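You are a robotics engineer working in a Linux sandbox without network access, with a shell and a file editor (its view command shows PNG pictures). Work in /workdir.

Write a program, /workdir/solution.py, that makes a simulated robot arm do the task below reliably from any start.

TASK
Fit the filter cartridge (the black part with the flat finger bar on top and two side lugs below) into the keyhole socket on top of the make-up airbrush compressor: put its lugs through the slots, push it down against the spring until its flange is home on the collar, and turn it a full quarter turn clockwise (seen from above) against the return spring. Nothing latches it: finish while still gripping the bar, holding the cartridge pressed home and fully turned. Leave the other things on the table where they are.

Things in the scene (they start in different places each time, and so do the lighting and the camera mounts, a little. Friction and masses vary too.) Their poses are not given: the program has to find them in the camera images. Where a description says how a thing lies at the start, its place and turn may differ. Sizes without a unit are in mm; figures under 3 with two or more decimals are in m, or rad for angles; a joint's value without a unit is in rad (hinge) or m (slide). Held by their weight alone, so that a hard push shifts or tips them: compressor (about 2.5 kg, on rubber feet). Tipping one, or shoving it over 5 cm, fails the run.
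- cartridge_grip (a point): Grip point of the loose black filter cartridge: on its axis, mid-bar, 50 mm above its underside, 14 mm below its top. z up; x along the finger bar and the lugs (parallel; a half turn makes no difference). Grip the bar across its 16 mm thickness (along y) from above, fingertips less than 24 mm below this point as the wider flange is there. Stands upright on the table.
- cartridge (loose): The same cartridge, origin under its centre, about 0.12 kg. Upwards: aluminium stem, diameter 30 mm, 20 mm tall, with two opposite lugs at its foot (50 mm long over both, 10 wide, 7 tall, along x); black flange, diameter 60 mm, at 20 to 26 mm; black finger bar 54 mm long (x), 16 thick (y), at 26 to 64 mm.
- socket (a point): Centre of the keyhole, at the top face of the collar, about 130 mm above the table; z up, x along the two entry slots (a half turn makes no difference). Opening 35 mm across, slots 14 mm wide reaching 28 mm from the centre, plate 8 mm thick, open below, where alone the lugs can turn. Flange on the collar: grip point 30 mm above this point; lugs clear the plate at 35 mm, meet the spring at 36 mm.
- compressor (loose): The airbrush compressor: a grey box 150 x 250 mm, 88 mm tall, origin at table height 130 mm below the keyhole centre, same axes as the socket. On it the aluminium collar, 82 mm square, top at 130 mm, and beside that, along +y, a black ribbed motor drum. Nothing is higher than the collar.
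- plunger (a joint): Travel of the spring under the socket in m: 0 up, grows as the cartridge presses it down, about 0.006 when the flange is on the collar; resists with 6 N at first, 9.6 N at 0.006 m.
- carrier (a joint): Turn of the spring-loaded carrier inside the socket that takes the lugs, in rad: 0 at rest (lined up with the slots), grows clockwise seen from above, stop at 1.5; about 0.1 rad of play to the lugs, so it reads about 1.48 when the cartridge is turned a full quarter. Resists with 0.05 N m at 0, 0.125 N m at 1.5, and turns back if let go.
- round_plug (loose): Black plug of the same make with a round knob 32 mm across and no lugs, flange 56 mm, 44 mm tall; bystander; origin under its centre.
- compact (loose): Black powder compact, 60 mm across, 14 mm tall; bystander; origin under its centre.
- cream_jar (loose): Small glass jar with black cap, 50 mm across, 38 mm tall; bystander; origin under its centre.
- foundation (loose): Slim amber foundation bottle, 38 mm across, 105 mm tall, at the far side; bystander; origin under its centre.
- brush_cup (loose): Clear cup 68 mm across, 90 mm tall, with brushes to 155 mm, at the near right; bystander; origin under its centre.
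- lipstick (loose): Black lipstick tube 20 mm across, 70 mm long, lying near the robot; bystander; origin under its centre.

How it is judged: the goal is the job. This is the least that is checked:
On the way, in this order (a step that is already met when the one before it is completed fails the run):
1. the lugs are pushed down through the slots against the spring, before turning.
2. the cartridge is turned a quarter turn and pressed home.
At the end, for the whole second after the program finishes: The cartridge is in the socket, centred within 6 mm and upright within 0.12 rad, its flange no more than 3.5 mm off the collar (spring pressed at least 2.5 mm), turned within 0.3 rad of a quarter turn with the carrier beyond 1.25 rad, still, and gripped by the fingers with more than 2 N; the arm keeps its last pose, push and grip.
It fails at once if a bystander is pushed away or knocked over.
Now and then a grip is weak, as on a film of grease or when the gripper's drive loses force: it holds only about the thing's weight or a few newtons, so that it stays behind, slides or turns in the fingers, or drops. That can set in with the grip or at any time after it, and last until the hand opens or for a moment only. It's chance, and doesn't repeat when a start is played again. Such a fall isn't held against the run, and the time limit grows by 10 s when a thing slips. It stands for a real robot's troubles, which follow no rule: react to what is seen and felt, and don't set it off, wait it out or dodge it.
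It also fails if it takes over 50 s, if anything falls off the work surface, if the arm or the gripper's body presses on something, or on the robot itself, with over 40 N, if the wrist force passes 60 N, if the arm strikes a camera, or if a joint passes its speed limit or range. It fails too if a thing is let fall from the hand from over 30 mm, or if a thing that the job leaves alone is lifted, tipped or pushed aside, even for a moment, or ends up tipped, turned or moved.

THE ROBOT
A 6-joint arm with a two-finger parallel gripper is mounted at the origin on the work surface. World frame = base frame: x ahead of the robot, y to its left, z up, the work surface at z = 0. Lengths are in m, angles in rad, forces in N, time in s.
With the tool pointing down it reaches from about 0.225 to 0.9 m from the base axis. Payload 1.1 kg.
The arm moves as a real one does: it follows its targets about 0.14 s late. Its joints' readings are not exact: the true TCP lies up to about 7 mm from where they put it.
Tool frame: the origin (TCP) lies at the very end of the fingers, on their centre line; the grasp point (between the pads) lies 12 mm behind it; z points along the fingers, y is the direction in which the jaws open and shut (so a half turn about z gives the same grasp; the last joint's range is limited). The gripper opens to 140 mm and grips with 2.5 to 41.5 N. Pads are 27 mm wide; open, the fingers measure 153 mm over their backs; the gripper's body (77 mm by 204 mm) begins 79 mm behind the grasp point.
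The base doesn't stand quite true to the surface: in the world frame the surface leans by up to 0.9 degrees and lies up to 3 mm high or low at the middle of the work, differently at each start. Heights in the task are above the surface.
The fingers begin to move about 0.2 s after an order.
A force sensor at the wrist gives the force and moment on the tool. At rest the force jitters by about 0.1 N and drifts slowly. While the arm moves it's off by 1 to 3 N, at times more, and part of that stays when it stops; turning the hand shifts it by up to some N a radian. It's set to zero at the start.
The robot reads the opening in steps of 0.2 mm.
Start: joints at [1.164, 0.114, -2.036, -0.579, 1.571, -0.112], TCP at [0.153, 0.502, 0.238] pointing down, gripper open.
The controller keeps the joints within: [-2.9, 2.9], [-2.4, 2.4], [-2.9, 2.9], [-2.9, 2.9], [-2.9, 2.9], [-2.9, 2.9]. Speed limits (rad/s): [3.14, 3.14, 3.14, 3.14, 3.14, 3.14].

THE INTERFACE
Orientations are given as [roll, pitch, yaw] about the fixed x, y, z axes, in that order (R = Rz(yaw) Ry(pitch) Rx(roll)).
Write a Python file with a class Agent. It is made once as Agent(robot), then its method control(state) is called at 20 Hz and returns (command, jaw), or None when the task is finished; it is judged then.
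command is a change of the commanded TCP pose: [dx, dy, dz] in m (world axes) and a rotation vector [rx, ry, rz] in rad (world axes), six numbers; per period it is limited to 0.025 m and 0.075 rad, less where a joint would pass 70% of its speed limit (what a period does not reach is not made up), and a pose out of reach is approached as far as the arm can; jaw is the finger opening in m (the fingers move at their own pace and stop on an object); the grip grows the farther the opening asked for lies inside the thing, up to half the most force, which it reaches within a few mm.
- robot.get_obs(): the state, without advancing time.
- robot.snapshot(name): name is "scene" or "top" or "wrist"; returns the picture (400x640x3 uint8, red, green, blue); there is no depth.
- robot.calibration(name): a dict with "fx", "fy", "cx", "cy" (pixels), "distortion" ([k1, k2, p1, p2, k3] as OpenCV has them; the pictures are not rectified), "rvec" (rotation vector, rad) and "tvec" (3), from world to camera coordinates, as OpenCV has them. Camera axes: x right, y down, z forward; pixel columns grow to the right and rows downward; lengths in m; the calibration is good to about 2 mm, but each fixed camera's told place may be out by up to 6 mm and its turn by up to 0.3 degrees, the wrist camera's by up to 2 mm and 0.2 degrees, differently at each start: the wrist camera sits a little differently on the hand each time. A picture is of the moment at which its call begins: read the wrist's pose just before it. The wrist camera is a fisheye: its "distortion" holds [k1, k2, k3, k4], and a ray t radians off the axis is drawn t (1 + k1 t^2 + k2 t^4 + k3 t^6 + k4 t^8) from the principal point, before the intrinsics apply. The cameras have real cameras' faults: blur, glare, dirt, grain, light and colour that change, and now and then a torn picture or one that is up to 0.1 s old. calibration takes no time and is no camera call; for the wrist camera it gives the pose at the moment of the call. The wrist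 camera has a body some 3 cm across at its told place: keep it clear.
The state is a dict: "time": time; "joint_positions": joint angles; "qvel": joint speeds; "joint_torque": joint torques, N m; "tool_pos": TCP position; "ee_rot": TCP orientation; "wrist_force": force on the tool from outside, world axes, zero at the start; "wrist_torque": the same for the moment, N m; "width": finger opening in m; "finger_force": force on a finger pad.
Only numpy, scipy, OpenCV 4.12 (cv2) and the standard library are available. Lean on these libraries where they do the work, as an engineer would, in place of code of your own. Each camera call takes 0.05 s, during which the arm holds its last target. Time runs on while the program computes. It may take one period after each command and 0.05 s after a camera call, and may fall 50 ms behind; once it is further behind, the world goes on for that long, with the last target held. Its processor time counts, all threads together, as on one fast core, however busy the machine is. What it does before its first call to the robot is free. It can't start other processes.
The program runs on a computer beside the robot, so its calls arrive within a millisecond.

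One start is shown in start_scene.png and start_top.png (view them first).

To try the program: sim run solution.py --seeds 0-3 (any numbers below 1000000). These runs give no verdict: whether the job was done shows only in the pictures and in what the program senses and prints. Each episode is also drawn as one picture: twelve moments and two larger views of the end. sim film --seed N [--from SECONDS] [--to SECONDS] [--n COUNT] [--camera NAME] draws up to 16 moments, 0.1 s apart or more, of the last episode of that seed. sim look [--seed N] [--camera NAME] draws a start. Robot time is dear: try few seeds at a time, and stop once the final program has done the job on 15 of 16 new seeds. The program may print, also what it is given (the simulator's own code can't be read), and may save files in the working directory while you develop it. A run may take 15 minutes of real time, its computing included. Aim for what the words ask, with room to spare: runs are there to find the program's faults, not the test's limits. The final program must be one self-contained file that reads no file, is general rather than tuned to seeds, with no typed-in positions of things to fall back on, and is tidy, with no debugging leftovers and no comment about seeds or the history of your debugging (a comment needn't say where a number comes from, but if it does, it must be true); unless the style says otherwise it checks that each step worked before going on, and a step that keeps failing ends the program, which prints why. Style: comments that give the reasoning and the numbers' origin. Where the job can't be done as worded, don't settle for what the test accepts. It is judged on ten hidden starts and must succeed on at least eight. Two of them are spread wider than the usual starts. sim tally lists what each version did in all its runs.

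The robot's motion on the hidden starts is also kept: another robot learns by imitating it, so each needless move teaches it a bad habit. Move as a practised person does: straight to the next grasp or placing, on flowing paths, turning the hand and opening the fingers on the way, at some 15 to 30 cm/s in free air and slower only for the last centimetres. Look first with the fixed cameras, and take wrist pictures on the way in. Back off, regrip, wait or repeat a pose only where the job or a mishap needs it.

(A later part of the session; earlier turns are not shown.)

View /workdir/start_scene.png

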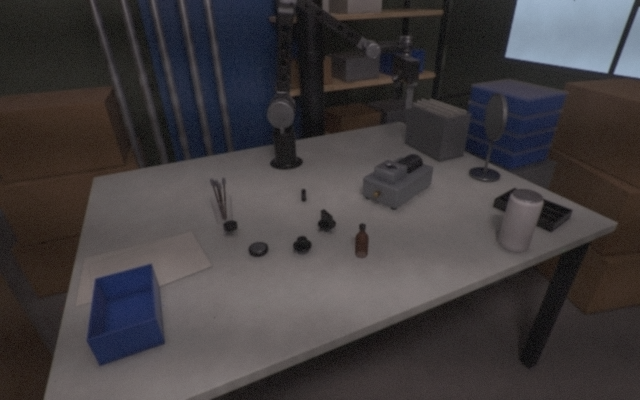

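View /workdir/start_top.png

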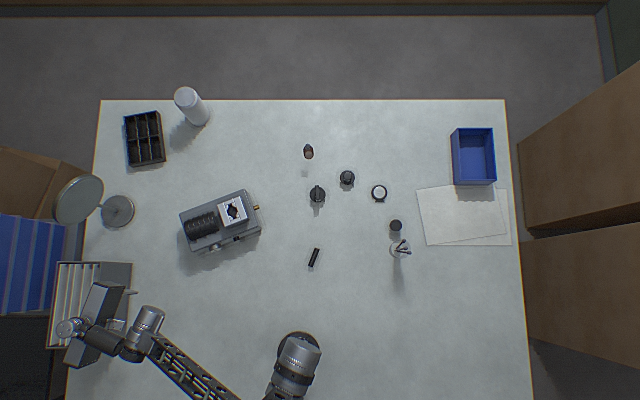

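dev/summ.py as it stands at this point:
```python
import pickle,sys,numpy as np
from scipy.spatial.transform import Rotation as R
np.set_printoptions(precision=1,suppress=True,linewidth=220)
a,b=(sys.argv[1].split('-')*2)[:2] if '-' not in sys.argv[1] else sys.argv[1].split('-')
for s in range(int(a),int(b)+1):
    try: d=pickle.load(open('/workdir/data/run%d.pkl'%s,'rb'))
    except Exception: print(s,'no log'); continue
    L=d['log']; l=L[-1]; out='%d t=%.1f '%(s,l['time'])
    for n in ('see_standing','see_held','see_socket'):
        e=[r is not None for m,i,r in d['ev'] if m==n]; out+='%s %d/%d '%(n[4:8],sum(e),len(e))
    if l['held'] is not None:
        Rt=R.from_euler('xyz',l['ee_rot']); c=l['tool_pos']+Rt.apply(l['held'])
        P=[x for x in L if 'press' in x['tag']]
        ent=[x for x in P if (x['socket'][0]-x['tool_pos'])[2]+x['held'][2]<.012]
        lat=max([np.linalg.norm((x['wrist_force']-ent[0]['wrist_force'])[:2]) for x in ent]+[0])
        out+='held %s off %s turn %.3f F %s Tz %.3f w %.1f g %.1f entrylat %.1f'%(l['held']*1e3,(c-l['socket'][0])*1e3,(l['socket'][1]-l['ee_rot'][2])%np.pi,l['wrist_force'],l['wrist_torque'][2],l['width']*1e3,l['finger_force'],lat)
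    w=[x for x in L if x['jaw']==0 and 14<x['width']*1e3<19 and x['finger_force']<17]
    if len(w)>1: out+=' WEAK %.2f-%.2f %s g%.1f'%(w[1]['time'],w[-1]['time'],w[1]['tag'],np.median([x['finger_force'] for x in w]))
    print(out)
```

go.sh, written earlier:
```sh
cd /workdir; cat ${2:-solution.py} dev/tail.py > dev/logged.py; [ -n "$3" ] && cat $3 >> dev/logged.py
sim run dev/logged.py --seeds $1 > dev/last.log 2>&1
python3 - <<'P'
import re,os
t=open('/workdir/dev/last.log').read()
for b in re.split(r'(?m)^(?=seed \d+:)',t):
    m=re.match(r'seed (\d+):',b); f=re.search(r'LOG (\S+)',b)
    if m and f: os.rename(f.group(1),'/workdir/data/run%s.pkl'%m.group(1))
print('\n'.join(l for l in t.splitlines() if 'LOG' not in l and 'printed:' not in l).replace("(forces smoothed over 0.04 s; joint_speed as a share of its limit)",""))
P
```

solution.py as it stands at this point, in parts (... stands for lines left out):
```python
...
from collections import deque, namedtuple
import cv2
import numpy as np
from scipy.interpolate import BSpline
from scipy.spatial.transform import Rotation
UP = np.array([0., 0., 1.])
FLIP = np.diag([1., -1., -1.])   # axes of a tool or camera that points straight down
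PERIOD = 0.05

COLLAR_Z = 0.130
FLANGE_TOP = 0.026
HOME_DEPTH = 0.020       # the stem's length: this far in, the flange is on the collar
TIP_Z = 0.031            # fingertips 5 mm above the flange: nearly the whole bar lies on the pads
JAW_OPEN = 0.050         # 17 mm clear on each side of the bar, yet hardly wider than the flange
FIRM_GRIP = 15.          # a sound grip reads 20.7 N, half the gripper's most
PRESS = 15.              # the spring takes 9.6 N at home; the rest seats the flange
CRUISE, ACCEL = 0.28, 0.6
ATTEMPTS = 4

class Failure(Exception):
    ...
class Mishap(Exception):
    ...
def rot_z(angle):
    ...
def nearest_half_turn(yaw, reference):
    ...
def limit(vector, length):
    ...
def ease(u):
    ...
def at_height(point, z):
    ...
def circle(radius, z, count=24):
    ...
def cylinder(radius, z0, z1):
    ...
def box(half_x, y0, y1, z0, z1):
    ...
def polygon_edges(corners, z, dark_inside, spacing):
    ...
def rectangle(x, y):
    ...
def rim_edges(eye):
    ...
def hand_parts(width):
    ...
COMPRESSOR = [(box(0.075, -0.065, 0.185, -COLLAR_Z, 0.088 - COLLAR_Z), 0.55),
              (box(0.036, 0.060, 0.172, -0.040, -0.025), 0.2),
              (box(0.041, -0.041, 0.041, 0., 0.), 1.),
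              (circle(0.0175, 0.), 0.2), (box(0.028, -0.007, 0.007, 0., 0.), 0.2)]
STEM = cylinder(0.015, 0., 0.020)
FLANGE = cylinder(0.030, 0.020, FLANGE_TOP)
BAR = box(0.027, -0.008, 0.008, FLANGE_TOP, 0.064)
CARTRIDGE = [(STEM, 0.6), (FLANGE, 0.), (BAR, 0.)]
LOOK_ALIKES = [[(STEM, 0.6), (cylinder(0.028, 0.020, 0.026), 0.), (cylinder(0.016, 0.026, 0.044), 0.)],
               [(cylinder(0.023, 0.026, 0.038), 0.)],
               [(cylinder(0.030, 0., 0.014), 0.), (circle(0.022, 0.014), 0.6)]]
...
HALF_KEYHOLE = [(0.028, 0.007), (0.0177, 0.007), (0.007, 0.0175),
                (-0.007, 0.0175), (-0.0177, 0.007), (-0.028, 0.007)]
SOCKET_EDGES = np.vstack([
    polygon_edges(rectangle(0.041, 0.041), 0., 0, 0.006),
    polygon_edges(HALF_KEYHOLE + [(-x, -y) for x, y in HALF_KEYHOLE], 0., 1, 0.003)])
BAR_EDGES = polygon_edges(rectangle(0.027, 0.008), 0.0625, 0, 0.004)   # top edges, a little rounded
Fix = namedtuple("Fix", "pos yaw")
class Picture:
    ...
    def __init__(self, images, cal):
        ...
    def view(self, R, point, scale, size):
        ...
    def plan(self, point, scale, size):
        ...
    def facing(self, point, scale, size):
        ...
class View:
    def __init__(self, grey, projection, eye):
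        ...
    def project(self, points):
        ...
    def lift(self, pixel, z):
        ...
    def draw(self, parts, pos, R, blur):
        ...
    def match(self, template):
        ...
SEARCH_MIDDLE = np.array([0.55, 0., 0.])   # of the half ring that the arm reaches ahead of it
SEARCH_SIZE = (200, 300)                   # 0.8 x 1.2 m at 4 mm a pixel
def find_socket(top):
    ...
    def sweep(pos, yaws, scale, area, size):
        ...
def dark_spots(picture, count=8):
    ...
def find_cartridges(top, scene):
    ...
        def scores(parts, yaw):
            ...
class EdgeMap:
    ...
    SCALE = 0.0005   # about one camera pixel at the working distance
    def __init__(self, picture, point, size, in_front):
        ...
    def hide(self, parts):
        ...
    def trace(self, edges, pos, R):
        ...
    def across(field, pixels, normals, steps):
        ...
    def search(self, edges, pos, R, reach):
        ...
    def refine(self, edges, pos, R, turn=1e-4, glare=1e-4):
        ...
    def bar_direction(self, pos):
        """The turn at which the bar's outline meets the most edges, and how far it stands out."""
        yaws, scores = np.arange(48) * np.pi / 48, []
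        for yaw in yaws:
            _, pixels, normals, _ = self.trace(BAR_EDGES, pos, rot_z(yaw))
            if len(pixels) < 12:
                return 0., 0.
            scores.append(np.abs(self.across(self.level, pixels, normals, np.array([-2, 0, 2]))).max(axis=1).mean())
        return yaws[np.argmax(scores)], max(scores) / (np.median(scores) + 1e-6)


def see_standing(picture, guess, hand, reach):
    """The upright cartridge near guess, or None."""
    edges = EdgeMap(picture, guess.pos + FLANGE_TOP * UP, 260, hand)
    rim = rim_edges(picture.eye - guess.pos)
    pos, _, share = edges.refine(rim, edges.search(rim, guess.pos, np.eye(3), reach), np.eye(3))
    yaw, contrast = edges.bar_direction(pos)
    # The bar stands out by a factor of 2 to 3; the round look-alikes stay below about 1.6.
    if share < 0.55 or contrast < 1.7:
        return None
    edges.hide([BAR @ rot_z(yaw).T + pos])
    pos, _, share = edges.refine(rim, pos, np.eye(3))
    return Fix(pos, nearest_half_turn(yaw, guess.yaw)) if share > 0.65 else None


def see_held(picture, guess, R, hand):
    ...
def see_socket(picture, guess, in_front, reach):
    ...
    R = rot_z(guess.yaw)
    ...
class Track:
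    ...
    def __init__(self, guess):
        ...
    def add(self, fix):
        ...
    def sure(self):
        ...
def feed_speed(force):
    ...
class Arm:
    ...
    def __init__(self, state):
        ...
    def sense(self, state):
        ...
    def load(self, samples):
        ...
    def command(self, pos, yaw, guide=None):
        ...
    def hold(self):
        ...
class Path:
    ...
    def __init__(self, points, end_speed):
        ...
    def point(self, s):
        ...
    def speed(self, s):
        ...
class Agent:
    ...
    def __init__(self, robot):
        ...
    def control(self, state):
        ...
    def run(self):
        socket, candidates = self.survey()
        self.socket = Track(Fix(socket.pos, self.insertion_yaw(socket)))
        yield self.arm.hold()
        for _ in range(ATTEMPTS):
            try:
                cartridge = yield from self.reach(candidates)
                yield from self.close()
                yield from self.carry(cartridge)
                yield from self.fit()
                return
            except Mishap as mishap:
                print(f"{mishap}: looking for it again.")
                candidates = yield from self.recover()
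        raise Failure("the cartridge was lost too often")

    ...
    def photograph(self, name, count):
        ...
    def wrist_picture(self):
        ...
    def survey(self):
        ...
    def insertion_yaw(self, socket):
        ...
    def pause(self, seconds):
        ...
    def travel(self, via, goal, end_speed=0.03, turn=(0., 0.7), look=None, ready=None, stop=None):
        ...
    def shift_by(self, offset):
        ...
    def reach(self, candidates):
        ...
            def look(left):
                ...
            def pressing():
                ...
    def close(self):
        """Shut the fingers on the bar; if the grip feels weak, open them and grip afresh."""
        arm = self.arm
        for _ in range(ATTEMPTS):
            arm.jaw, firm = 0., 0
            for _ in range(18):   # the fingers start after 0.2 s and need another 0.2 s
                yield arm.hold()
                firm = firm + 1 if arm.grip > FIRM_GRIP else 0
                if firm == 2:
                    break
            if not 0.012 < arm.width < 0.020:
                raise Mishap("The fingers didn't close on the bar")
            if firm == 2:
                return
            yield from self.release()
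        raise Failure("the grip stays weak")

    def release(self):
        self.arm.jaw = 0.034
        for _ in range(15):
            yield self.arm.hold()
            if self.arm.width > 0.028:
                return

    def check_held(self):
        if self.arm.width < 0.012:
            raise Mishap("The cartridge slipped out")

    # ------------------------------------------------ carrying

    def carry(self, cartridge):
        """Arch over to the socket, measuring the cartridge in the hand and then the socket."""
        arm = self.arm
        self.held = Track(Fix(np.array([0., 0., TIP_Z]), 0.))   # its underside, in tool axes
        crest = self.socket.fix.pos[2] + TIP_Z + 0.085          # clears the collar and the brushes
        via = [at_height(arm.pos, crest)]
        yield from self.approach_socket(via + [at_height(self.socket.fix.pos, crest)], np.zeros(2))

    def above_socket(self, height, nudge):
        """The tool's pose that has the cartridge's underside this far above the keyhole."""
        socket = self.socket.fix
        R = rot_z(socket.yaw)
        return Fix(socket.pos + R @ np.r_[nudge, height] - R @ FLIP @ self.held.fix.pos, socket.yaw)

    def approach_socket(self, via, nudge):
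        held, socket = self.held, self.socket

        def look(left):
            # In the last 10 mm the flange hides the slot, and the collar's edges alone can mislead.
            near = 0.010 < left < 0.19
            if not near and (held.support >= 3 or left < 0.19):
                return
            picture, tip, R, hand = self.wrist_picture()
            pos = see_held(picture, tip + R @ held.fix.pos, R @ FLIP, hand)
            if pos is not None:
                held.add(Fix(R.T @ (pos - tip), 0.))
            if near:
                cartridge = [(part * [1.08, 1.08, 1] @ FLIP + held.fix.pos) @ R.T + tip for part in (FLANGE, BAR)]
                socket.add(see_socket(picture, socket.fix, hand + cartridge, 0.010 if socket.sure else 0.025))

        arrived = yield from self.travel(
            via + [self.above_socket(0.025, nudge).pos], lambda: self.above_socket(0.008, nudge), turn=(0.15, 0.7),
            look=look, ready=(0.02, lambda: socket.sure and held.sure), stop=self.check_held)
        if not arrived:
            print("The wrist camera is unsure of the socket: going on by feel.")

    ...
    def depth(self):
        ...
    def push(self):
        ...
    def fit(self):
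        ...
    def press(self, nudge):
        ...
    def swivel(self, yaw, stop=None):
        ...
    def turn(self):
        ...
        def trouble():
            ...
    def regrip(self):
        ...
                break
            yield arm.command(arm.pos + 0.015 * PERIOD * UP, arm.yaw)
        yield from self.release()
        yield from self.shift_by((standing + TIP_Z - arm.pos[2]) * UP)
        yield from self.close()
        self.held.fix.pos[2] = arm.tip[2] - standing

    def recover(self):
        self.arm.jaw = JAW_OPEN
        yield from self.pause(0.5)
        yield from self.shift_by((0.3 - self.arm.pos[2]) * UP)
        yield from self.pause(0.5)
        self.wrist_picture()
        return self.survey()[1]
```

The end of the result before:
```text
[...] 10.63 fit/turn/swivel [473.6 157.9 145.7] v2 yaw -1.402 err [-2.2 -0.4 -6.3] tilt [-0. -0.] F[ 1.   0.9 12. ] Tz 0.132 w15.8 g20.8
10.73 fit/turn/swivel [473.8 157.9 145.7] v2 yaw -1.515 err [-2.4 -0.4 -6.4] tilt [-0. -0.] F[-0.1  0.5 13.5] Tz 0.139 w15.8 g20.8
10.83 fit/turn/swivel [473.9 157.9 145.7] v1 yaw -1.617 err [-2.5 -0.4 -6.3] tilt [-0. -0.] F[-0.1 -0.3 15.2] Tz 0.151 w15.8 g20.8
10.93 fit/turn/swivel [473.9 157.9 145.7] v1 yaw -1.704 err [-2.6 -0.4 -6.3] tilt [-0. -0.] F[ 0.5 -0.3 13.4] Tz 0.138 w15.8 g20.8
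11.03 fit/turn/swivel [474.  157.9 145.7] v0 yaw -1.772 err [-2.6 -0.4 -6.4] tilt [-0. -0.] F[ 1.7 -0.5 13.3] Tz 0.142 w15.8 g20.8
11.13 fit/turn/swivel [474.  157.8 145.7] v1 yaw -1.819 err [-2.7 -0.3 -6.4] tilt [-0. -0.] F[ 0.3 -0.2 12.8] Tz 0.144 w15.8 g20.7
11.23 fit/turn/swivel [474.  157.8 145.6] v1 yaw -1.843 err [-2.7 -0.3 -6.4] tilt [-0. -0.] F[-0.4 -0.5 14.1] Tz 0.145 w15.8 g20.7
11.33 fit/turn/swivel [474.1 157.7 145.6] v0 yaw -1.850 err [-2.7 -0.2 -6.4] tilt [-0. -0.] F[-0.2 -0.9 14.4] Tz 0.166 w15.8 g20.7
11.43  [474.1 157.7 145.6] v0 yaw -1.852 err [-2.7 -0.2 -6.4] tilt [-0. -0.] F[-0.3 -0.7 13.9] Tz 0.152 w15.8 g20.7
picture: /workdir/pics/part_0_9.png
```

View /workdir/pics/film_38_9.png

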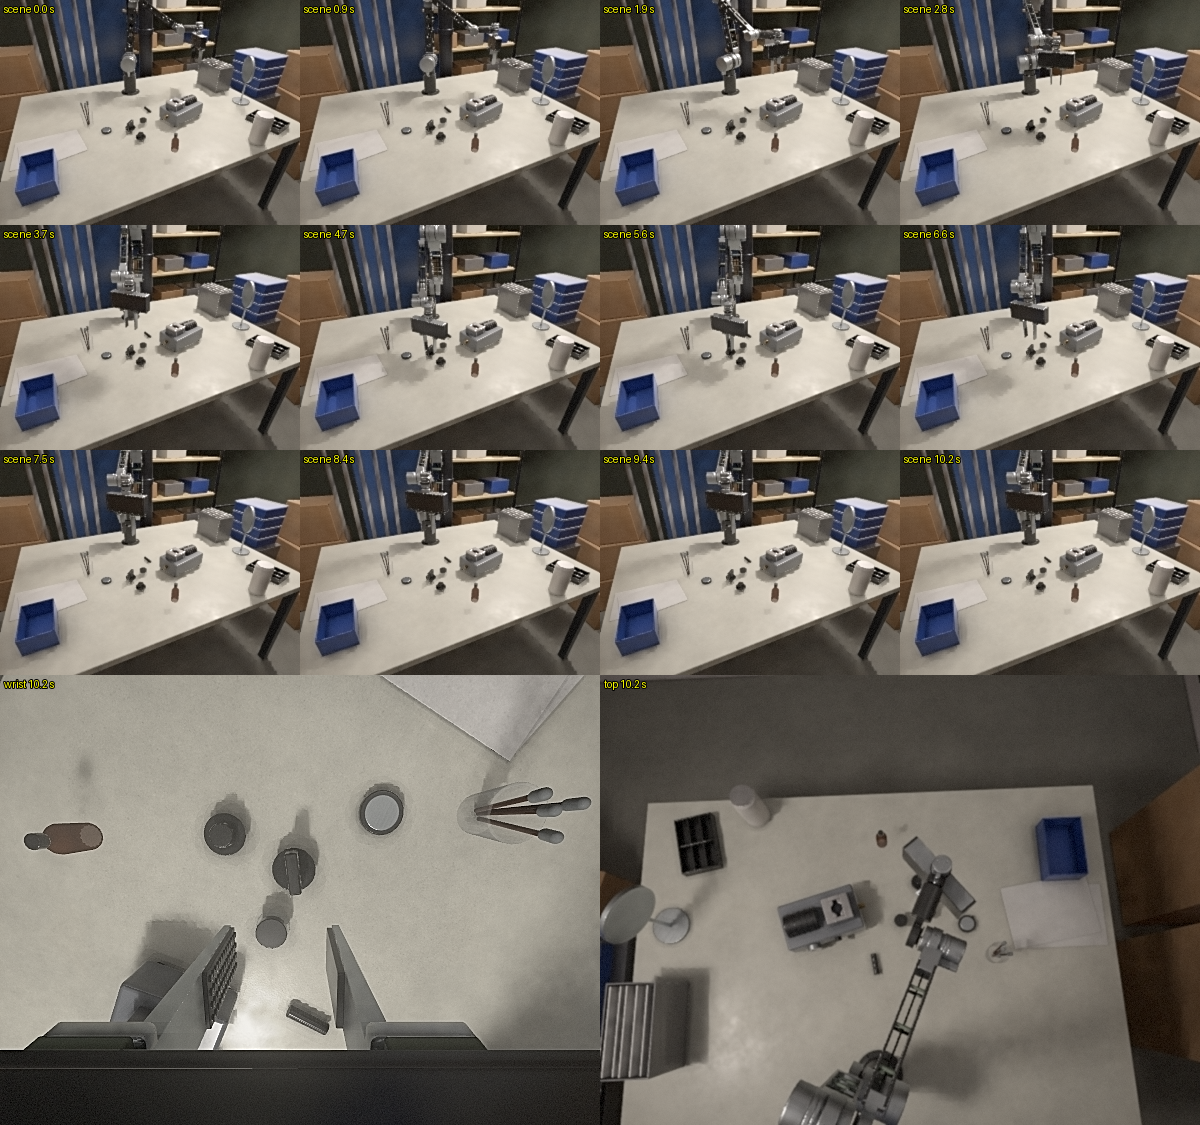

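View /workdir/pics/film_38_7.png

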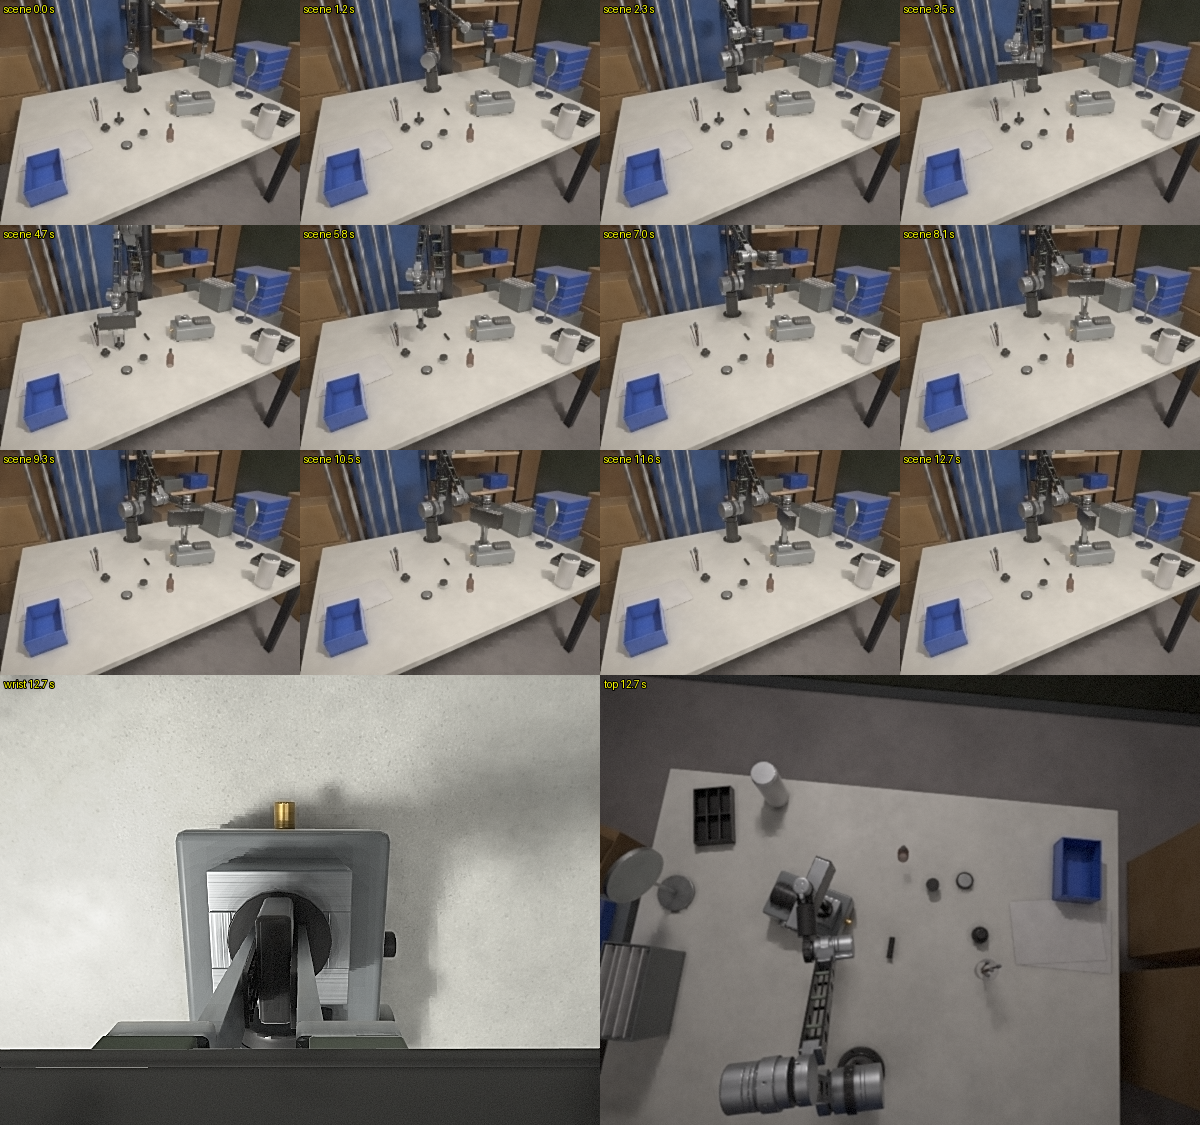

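```bash
cd /workdir; cat > dev/t5.py <<'E'
import sys,pickle,numpy as np,cv2
sys.path.insert(0,'.')
import solution as S
from scipy.spatial.transform import Rotation as Ro
np.set_printoptions(precision=2,suppress=True,linewidth=250)
T=[]
for s in map(int,sys.argv[1:]):
  d=pickle.load(open('data/run%d.pkl'%s,'rb')); L=d['log']
  g=[x for x in L if x['tag']=='close'][0]; row=[]; txt=''
  for n,i,r in d['ev']:
      if n!='see_standing' or i>12: continue
      tag,st,cal,im=d['shots'][i]; pic=S.Picture([im],cal)
      tip=st['tool_pos']; R=Ro.from_euler('xyz',st['ee_rot']).as_matrix(); hand=[p@R.T+tip for p in S.hand_parts(st['width'])]
      gp=g['tool_pos']*[1,1,0]
      e=S.EdgeMap(pic,gp+S.FLANGE_TOP*S.UP,260,hand); rim=S.rim_edges(pic.eye-gp)
      pos,_,sh=e.refine(rim,e.search(rim,gp,np.eye(3),.025),np.eye(3)); yaw,c=e.bar_direction(pos)
      e.hide([S.BAR@S.rot_z(yaw).T+pos]); p2,_,sh2=e.refine(rim,pos,np.eye(3))
      txt+=' | %.2f %.1f %.2f z%.0f y%.2f'%(sh,c,sh2,p2[2]*1e3,S.nearest_half_turn(yaw,g['ee_rot'][2])-g['ee_rot'][2])
      row.append((255*np.clip(e.view.grey/np.percentile(e.view.grey,99),0,1)**.7).astype(np.uint8)[30:230,30:230])
  print(s,txt); T.append(np.hstack(row[-7:]))
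cv2.imwrite('pics/t.png',np.vstack(T))
E
python3 dev/t5.py 3 4 5 6 7 8 9 10 11
```

View /workdir/pics/t.png

```text
3  | 0.58 2.3 0.70 z-12 y-0.09 | 0.52 2.1 0.60 z-9 y-0.09 | 0.68 2.1 0.71 z-8 y-0.02 | 0.78 2.6 0.78 z-7 y-0.02 | 0.78 2.8 0.72 z-12 y0.05 | 0.77 3.3 0.81 z-6 y-0.02 | 0.63 2.9 0.70 z-4 y0.05
4  | 0.63 2.2 0.79 z-6 y-0.13 | 0.72 2.0 0.84 z-4 y-0.13 | 0.75 1.8 0.82 z-1 y0.00 | 0.75 2.4 0.83 z1 y0.00 | 0.87 2.6 0.89 z0 y-0.13 | 0.68 3.1 0.78 z0 y0.00 | 0.77 3.3 0.77 z1 y-0.13
5  | 0.43 2.9 0.52 z-2 y-0.02 | 0.52 2.2 0.64 z-10 y-0.02 | 0.50 2.0 0.58 z-9 y-0.02 | 0.70 2.4 0.75 z-8 y-0.09 | 0.80 2.9 0.85 z-7 y-0.02 | 0.88 3.1 0.91 z-7 y-0.02 | 0.77 3.5 0.91 z-7 y0.04
6  | 0.55 2.0 0.60 z2 y0.07 | 0.80 1.9 0.91 z1 y0.00 | 0.82 2.2 0.90 z2 y0.00 | 0.80 1.9 0.90 z2 y0.00 | 0.75 1.8 0.83 z4 y-0.06 | 0.90 1.9 0.93 z3 y0.00 | 0.77 2.3 0.85 z2 y0.00 | 0.83 2.8 0.89 z3 y0.00
7  | 0.58 2.4 0.71 z-9 y0.00 | 0.57 2.2 0.82 z-7 y0.00 | 0.60 2.6 0.84 z-6 y0.00 | 0.82 2.5 0.87 z-3 y0.00 | 0.80 3.0 0.89 z-3 y0.00 | 0.73 3.2 0.81 z-2 y0.00 | 0.73 3.3 0.80 z-3 y0.00
8  | 0.58 2.5 0.63 z-3 y0.00 | 0.72 2.6 0.74 z-1 y0.00 | 0.73 2.0 0.81 z-1 y0.00 | 0.82 2.9 0.89 z-1 y0.00 | 0.90 3.6 0.98 z-1 y0.00 | 0.90 4.0 0.98 z-1 y0.00 | 0.90 3.8 0.92 z-1 y0.00
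9  | 0.55 2.0 0.62 z-1 y-0.06 | 0.88 2.0 0.94 z-0 y0.00 | 0.48 1.6 0.52 z-1 y0.07 | 0.82 2.3 0.89 z0 y0.00 | 0.73 2.6 0.80 z-1 y0.00 | 0.72 2.8 0.75 z-7 y0.07 | 0.75 2.9 0.72 z-0 y0.00
10  | 0.53 2.4 0.67 z-9 y-0.04 | 0.52 2.2 0.62 z-6 y0.02 | 0.57 1.8 0.65 z-4 y0.02 | 0.80 2.4 0.83 z-4 y-0.04 | 0.78 2.9 0.83 z-3 y0.02 | 0.85 3.2 0.85 z-2 y0.02 | 0.53 2.7 0.55 z0 y0.09
11  | 0.32 2.7 0.33 z-2 y0.00 | 0.53 2.3 0.69 z-8 y0.00 | 0.60 2.0 0.58 z-8 y-0.06 | 0.78 1.8 0.83 z-5 y-0.06 | 0.78 2.2 0.83 z-5 y0.00 | 0.65 2.8 0.80 z-6 y0.00 | 0.72 3.3 0.72 z-3 y0.00 | 0.71 3.2 0.65 z-6 y0.00
```

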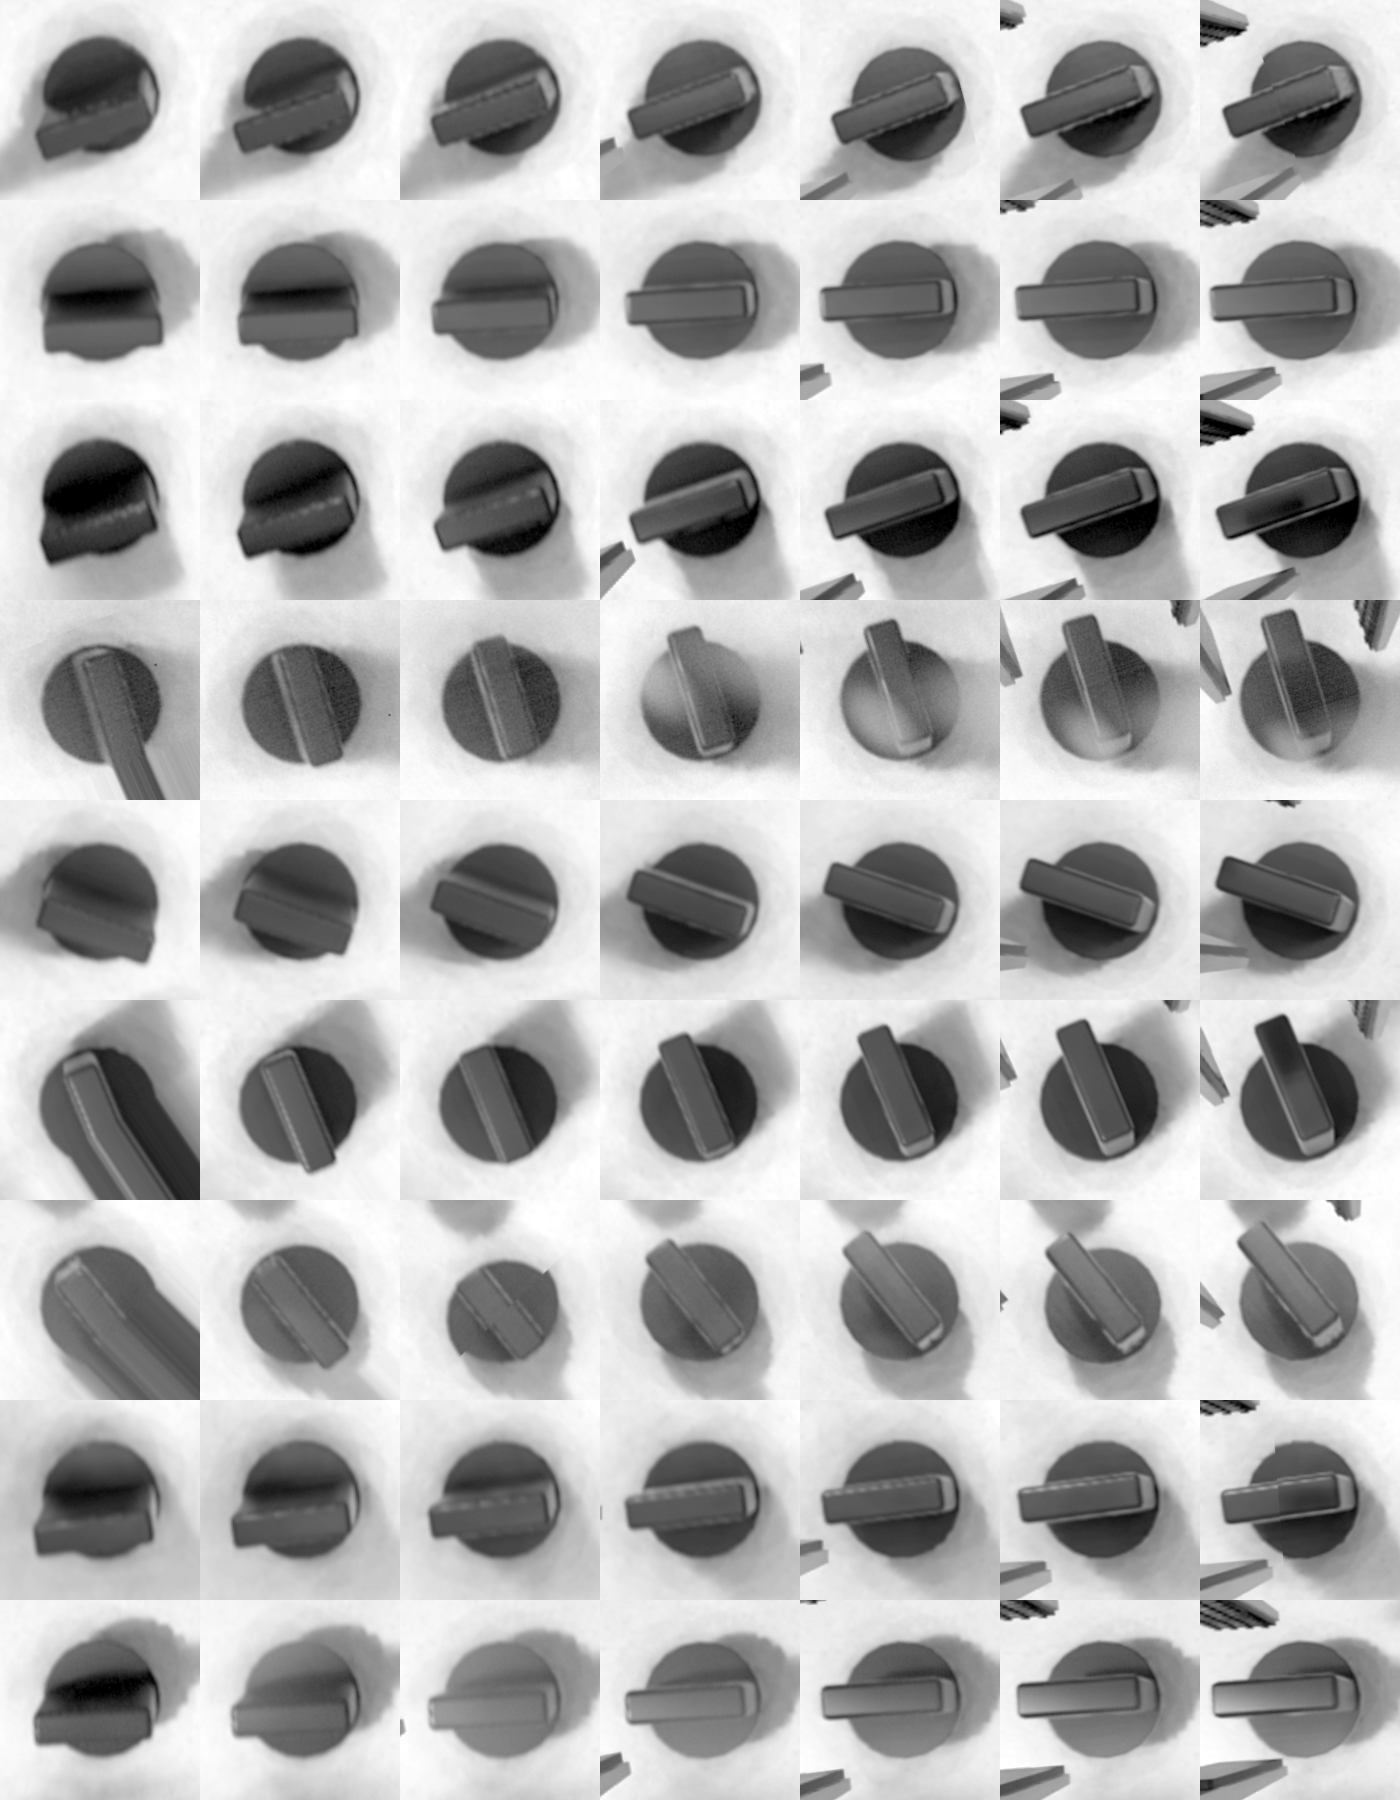

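```bash
cd /workdir; python3 - <<'E'
s=open('solution.py').read()
def rep(a,b):
    global s
    assert s.count(a)==1,(s.count(a),a); s=s.replace(a,b)
rep('''        return yaws[np.argmax(scores)], max(scores) / (np.median(scores) + 1e-6)
''','''        # The peak is broad, so take the middle of its upper part (angles doubled: period a half turn).
        best, usual = max(scores), np.median(scores)
        weights = np.maximum(np.array(scores) - (best + usual) / 2, 0.)
        return np.angle(weights @ np.exp(2j * yaws)) / 2, best / (usual + 1e-6)
''')
rep("    if share < 0.55 or contrast < 1.7:","    if share < 0.4 or contrast < 1.7:")
rep("if share > 0.65 else None","if share > 0.62 else None")
rep('''TIP_Z = 0.031            # fingertips 5 mm above the flange: nearly the whole bar lies on the pads''','''TIP_Z = 0.032            # fingertips 6 mm above the flange: nearly the whole bar lies on the pads''')
rep('''        self.socket = Track(Fix(socket.pos, self.insertion_yaw(socket)))
        yield self.arm.hold()
        for _ in range(ATTEMPTS):
            try:
                cartridge = yield from self.reach(candidates)
                yield from self.close()
                yield from self.carry(cartridge)
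                yield from self.fit()
                return
            except Mishap as mishap:
                print(f"{mishap}: looking for it again.")
                candidates = yield from self.recover()
''','''        self.socket = Track(Fix(socket.pos, self.insertion_yaw(socket)))
        yield self.arm.hold()
        for _ in range(ATTEMPTS):
            cartridge = None
            try:
                cartridge = yield from self.reach(candidates)
                yield from self.carry(cartridge)
                yield from self.fit()
                return
            except Mishap as mishap:
                print(f"{mishap}: looking for it again.")
                candidates = yield from self.recover(cartridge)
''')
rep('''            arm.jaw, firm = 0., 0
            for _ in range(18):   # the fingers start after 0.2 s and need another 0.2 s
                yield arm.hold()
''','''            arm.jaw, firm, free = 0., 0, arm.load(3)[2]
            for _ in range(18):   # the fingers start after 0.2 s and need another 0.2 s
                # Glare can make the flange seem a few mm too low: if the fingertips touch it, ease up.
                touching = arm.width > 0.03 and arm.load(1)[2] - free > 3.
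                yield arm.command(at_height(arm.pos, arm.tip[2] + 0.003) if touching else arm.pos, arm.yaw)
''')
a=s.index('    def carry(self'); b=s.index('    def above_socket')
s=s[:a]+'''    def carry(self, cartridge):
        """Grip the bar and arch over to the socket. A grip that weakens before the cartridge is
        well off the table is made afresh; later, the best that can be done is to carry on."""
        arm = self.arm
        crest = self.socket.fix.pos[2] + TIP_Z + 0.085   # the underside clears collar and brushes
        for _ in range(ATTEMPTS):
            yield from self.close()
            grasp = Fix(arm.pos, arm.yaw)
            along, _, below = arm.rot.inv().apply(cartridge.pos - arm.tip)
            self.held = Track(Fix(np.array([along, 0., below]), 0.))   # its underside, in tool axes

            def weak():
                return arm.grip < FIRM_GRIP and arm.tip[2] < grasp.pos[2] + 0.015

            via = [at_height(arm.pos, crest), at_height(self.socket.fix.pos, crest)]
            if (yield from self.approach_socket(via, np.zeros(2), weak)):
                return
            print("The grip weakened: setting the cartridge down to grip it afresh.")
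            arm.jaw = JAW_OPEN
            yield arm.command(arm.tip, arm.yaw)
            yield from self.travel([], lambda: grasp)
            yield from self.release()
        raise Failure("the grip stays weak")

'''+s[b:]
rep('''    def approach_socket(self, via, nudge):
        held, socket = self.held, self.socket
''','''    def approach_socket(self, via, nudge, stop=lambda: False):
        """Bring the lugs to 8 mm above the slots, measuring on the way first the cartridge in the
        hand, against the plain table, and then the socket. False if stop() broke it off."""
        held, socket = self.held, self.socket
''')
rep('''look=look, ready=(0.02, lambda: socket.sure and held.sure), stop=self.check_held)
        if not arrived:
            print("The wrist camera is unsure of the socket: going on by feel.")
''','''look=look, ready=(0.02, lambda: socket.sure), stop=lambda: self.check_held() or stop())
        if stop():
            return False
        if not arrived:
            print("The wrist camera is unsure of the socket: going on by feel.")
        return True
''')
rep('''        self.arm.jaw = 0.034
''','''        self.arm.jaw = max(self.arm.jaw, 0.034)
''')
a=s.index('    def recover(self')
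s=s[:a]+'''    def recover(self, picked_at):
        """Open the hand and return the places where the cartridge may stand now."""
        arm = self.arm
        arm.jaw = JAW_OPEN
        if picked_at and np.linalg.norm(arm.pos - picked_at.pos) < 0.13:
            yield from self.shift_by((picked_at.pos[2] + 0.13 - arm.pos[2]) * UP)
            return [picked_at]   # it stayed behind, or fell only a little way
        yield from self.shift_by((0.3 - arm.pos[2]) * UP)
        yield from self.pause(0.4)   # for it to come to rest
        for _ in range(ATTEMPTS):
            picture, _, _, hand = self.wrist_picture()
            places = dark_spots(picture) + [self.socket.fix.pos - 0.010 * UP]
            found = [see_standing(picture, Fix(pos, 0.), hand, 0.025) for pos in places]
            if any(found):
                return [fix for fix in found if fix]
            yield from self.pause(0.2)
        raise Failure("the cartridge isn't standing anywhere in view")
'''
open('solution.py','w').write(s)
E
cat > dev/drop.py <<'E'
_A=Agent
class Agent(_A):
    def control(s,st):
        out=super().control(st)
        if not hasattr(s,'dt'):
            s.dt=[.55,.85,1.2,1.6,2.0,2.6][int(abs(s.robot.calibration('top')['tvec'][1])*1e6)%6]; s.t0=None; s.done=False; print('drop after',s.dt)
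        if s.t0 is None and 'approach' in s.tag(): s.t0=st['time']
        if out and s.t0 and not s.done and st['time']>s.t0+s.dt-.2:
            if st['time']>s.t0+s.dt-.2+.22: s.done=True; print('dropped at',st['time'],st['tool_pos'])
            else: return out[0],.024
        return out
E
python3 dev/t5.py 3 4 5 6 9 10; bash dev/go.sh 12-17 solution.py dev/drop.py; python3 dev/summ.py 12-17
```

```text
3  | 0.58 2.3 0.65 z-12 y-0.10 | 0.52 2.1 0.60 z-9 y-0.06 | 0.68 2.1 0.74 z-8 y-0.03 | 0.78 2.6 0.78 z-7 y-0.03 | 0.78 2.8 0.72 z-12 y0.01 | 0.77 3.3 0.81 z-6 y-0.01 | 0.63 2.9 0.70 z-4 y0.02
4  | 0.63 2.2 0.81 z-6 y-0.08 | 0.72 2.0 0.84 z-4 y-0.09 | 0.75 1.8 0.83 z-1 y-0.07 | 0.75 2.4 0.83 z1 y-0.05 | 0.87 2.6 0.89 z0 y-0.06 | 0.68 3.1 0.78 z0 y-0.06 | 0.77 3.3 0.81 z0 y-0.06
5  | 0.43 2.9 0.54 z-2 y-0.09 | 0.52 2.2 0.62 z-10 y-0.07 | 0.50 2.0 0.56 z-9 y-0.05 | 0.70 2.4 0.72 z-8 y-0.01 | 0.80 2.9 0.85 z-7 y-0.01 | 0.88 3.1 0.91 z-7 y-0.01 | 0.77 3.5 0.85 z-6 y-0.00
6  | 0.55 2.0 0.62 z2 y0.03 | 0.80 1.9 0.91 z1 y-0.04 | 0.82 2.2 0.90 z2 y-0.05 | 0.80 1.9 0.88 z2 y-0.04 | 0.75 1.8 0.83 z4 y-0.04 | 0.90 1.9 0.93 z3 y-0.01 | 0.77 2.3 0.85 z2 y-0.02 | 0.83 2.8 0.89 z3 y-0.02
9  | 0.55 2.0 0.62 z-1 y-0.02 | 0.88 2.0 0.94 z-0 y0.02 | 0.48 1.6 0.52 z-1 y0.07 | 0.82 2.3 0.89 z0 y0.01 | 0.73 2.6 0.87 z-1 y0.01 | 0.72 2.8 0.81 z-7 y0.02 | 0.75 2.9 0.72 z-0 y0.02
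10  | 0.53 2.4 0.67 z-9 y-0.02 | 0.52 2.2 0.62 z-6 y0.01 | 0.57 1.8 0.72 z-4 y0.04 | 0.80 2.4 0.79 z-4 y0.02 | 0.78 2.9 0.83 z-3 y0.03 | 0.85 3.2 0.85 z-2 y0.03 | 0.53 2.7 0.55 z0 y0.04
seed 12: ran (10.82 s, 0.12 s of it while the program computed)
  peaks : {'wrist_N': 2.43, 'joint_speed': 0.47}
    drop after 1.6
    dropped at 7.075 [ 0.51031081 -0.17506777  0.22018156]
    The cartridge slipped out: looking for it again.
    Giving up: the cartridge isn't standing anywhere in view.
seed 13: ran (11.58 s, 0.08 s of it while the program computed)
  peaks : {'wrist_N': 2.24, 'joint_speed': 0.27}
    drop after 2.0
    dropped at 7.6833 [0.64218251 0.16334634 0.24091411]
    The cartridge slipped out: looking for it again.
    Giving up: the cartridge isn't standing anywhere in view.
seed 14: ran (17.98 s, 0.08 s of it while the program computed)
  peaks : {'wrist_N': 13.67, 'joint_speed': 0.42}
    drop after 0.55
    dropped at 6.1333 [ 0.52248053 -0.36426516  0.10293491]
    The cartridge slipped out: looking for it again.
seed 15: ran (15.9 s, 0.15 s of it while the program computed)
  peaks : {'wrist_N': 2.44, 'joint_speed': 0.34}
    drop after 2.0
    dropped at 6.9833 [0.49559095 0.09872006 0.24564134]
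    The cartridge slipped out: looking for it again.
    The cartridge isn't where it seemed to be: looking for it again.
    Giving up: the cartridge isn't standing anywhere in view.
seed 16: ran (17.63 s, 0.08 s of it while the program computed)
  peaks : {'wrist_N': 14.83, 'joint_speed': 0.46}
    drop after 2.6
    dropped at 7.6833 [0.447299   0.27156524 0.21678026]
    The cartridge slipped out: looking for it again.
seed 17: ran (17.33 s, 0.08 s of it while the program computed)
  peaks : {'wrist_N': 16.38, 'joint_speed': 0.42}
    drop after 1.2
    dropped at 6.2333 [ 0.44846945 -0.14466834  0.22977245]
    The cartridge slipped out: looking for it again.
seed 12 drawn, picture: /workdir/pics/film_44_12.png
seed 13 drawn, picture: /workdir/pics/film_44_13.png
seed 14 drawn, picture: /workdir/pics/film_44_14.png
seed 15 drawn, picture: /workdir/pics/film_44_15.png
seed 16 drawn, picture: /workdir/pics/film_44_16.png
seed 17 drawn, picture: /workdir/pics/film_44_17.png
6 run
12 t=9.5 stan 5/45 held 3/3 sock 0/0 held [ 0.4 -0.5 28.7] off [  24.3 -256.8  142.1] turn 2.556 F [0.  0.2 0.1] Tz 0.007 w 50.1 g 0.0 entrylat 0.0
13 t=10.3 stan 7/40 held 4/10 sock 4/5 held [ 0.8  0.5 32.6] off [  0.7  -0.  132.8] turn 3.139 F [0.5 0.4 0.3] Tz -0.011 w 50.1 g 0.0 entrylat 0.0
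14 t=16.7 stan 17/20 held 10/13 sock 7/7 held [-0.2 -0.2 30. ] off [  2.8   1.3 -20.3] turn 1.570 F [-0.4  1.7 13.4] Tz 0.164 w 15.8 g 20.8 entrylat 1.5 WEAK 10.03-10.03 carry/close g9.1
15 t=14.5 stan 10/45 held 6/7 sock 4/4 held [-0.2 -2.5 32. ] off [ -57.7 -123.9  135. ] turn 0.571 F [ 0.2 -0.4 -0.1] Tz -0.012 w 50.1 g 0.0 entrylat 0.0
16 t=16.3 stan 10/16 held 10/26 sock 16/16 held [ 0.4 -1.  31.7] off [  4.7   0.5 -19. ] turn 1.569 F [ 0.5 -1.5 14.6] Tz 0.150 w 15.8 g 20.7 entrylat 1.0 WEAK 11.13-11.13 carry/close g11.1
17 t=16.0 stan 17/25 held 10/17 sock 7/7 held [ 0.5 -1.  27.8] off [  1.8  -2.  -19.8] turn 1.568 F [ 0.2 -0.9 13. ] Tz 0.162 w 15.8 g 20.8 entrylat 1.5 WEAK 9.88-9.88 carry/close g8.7
```

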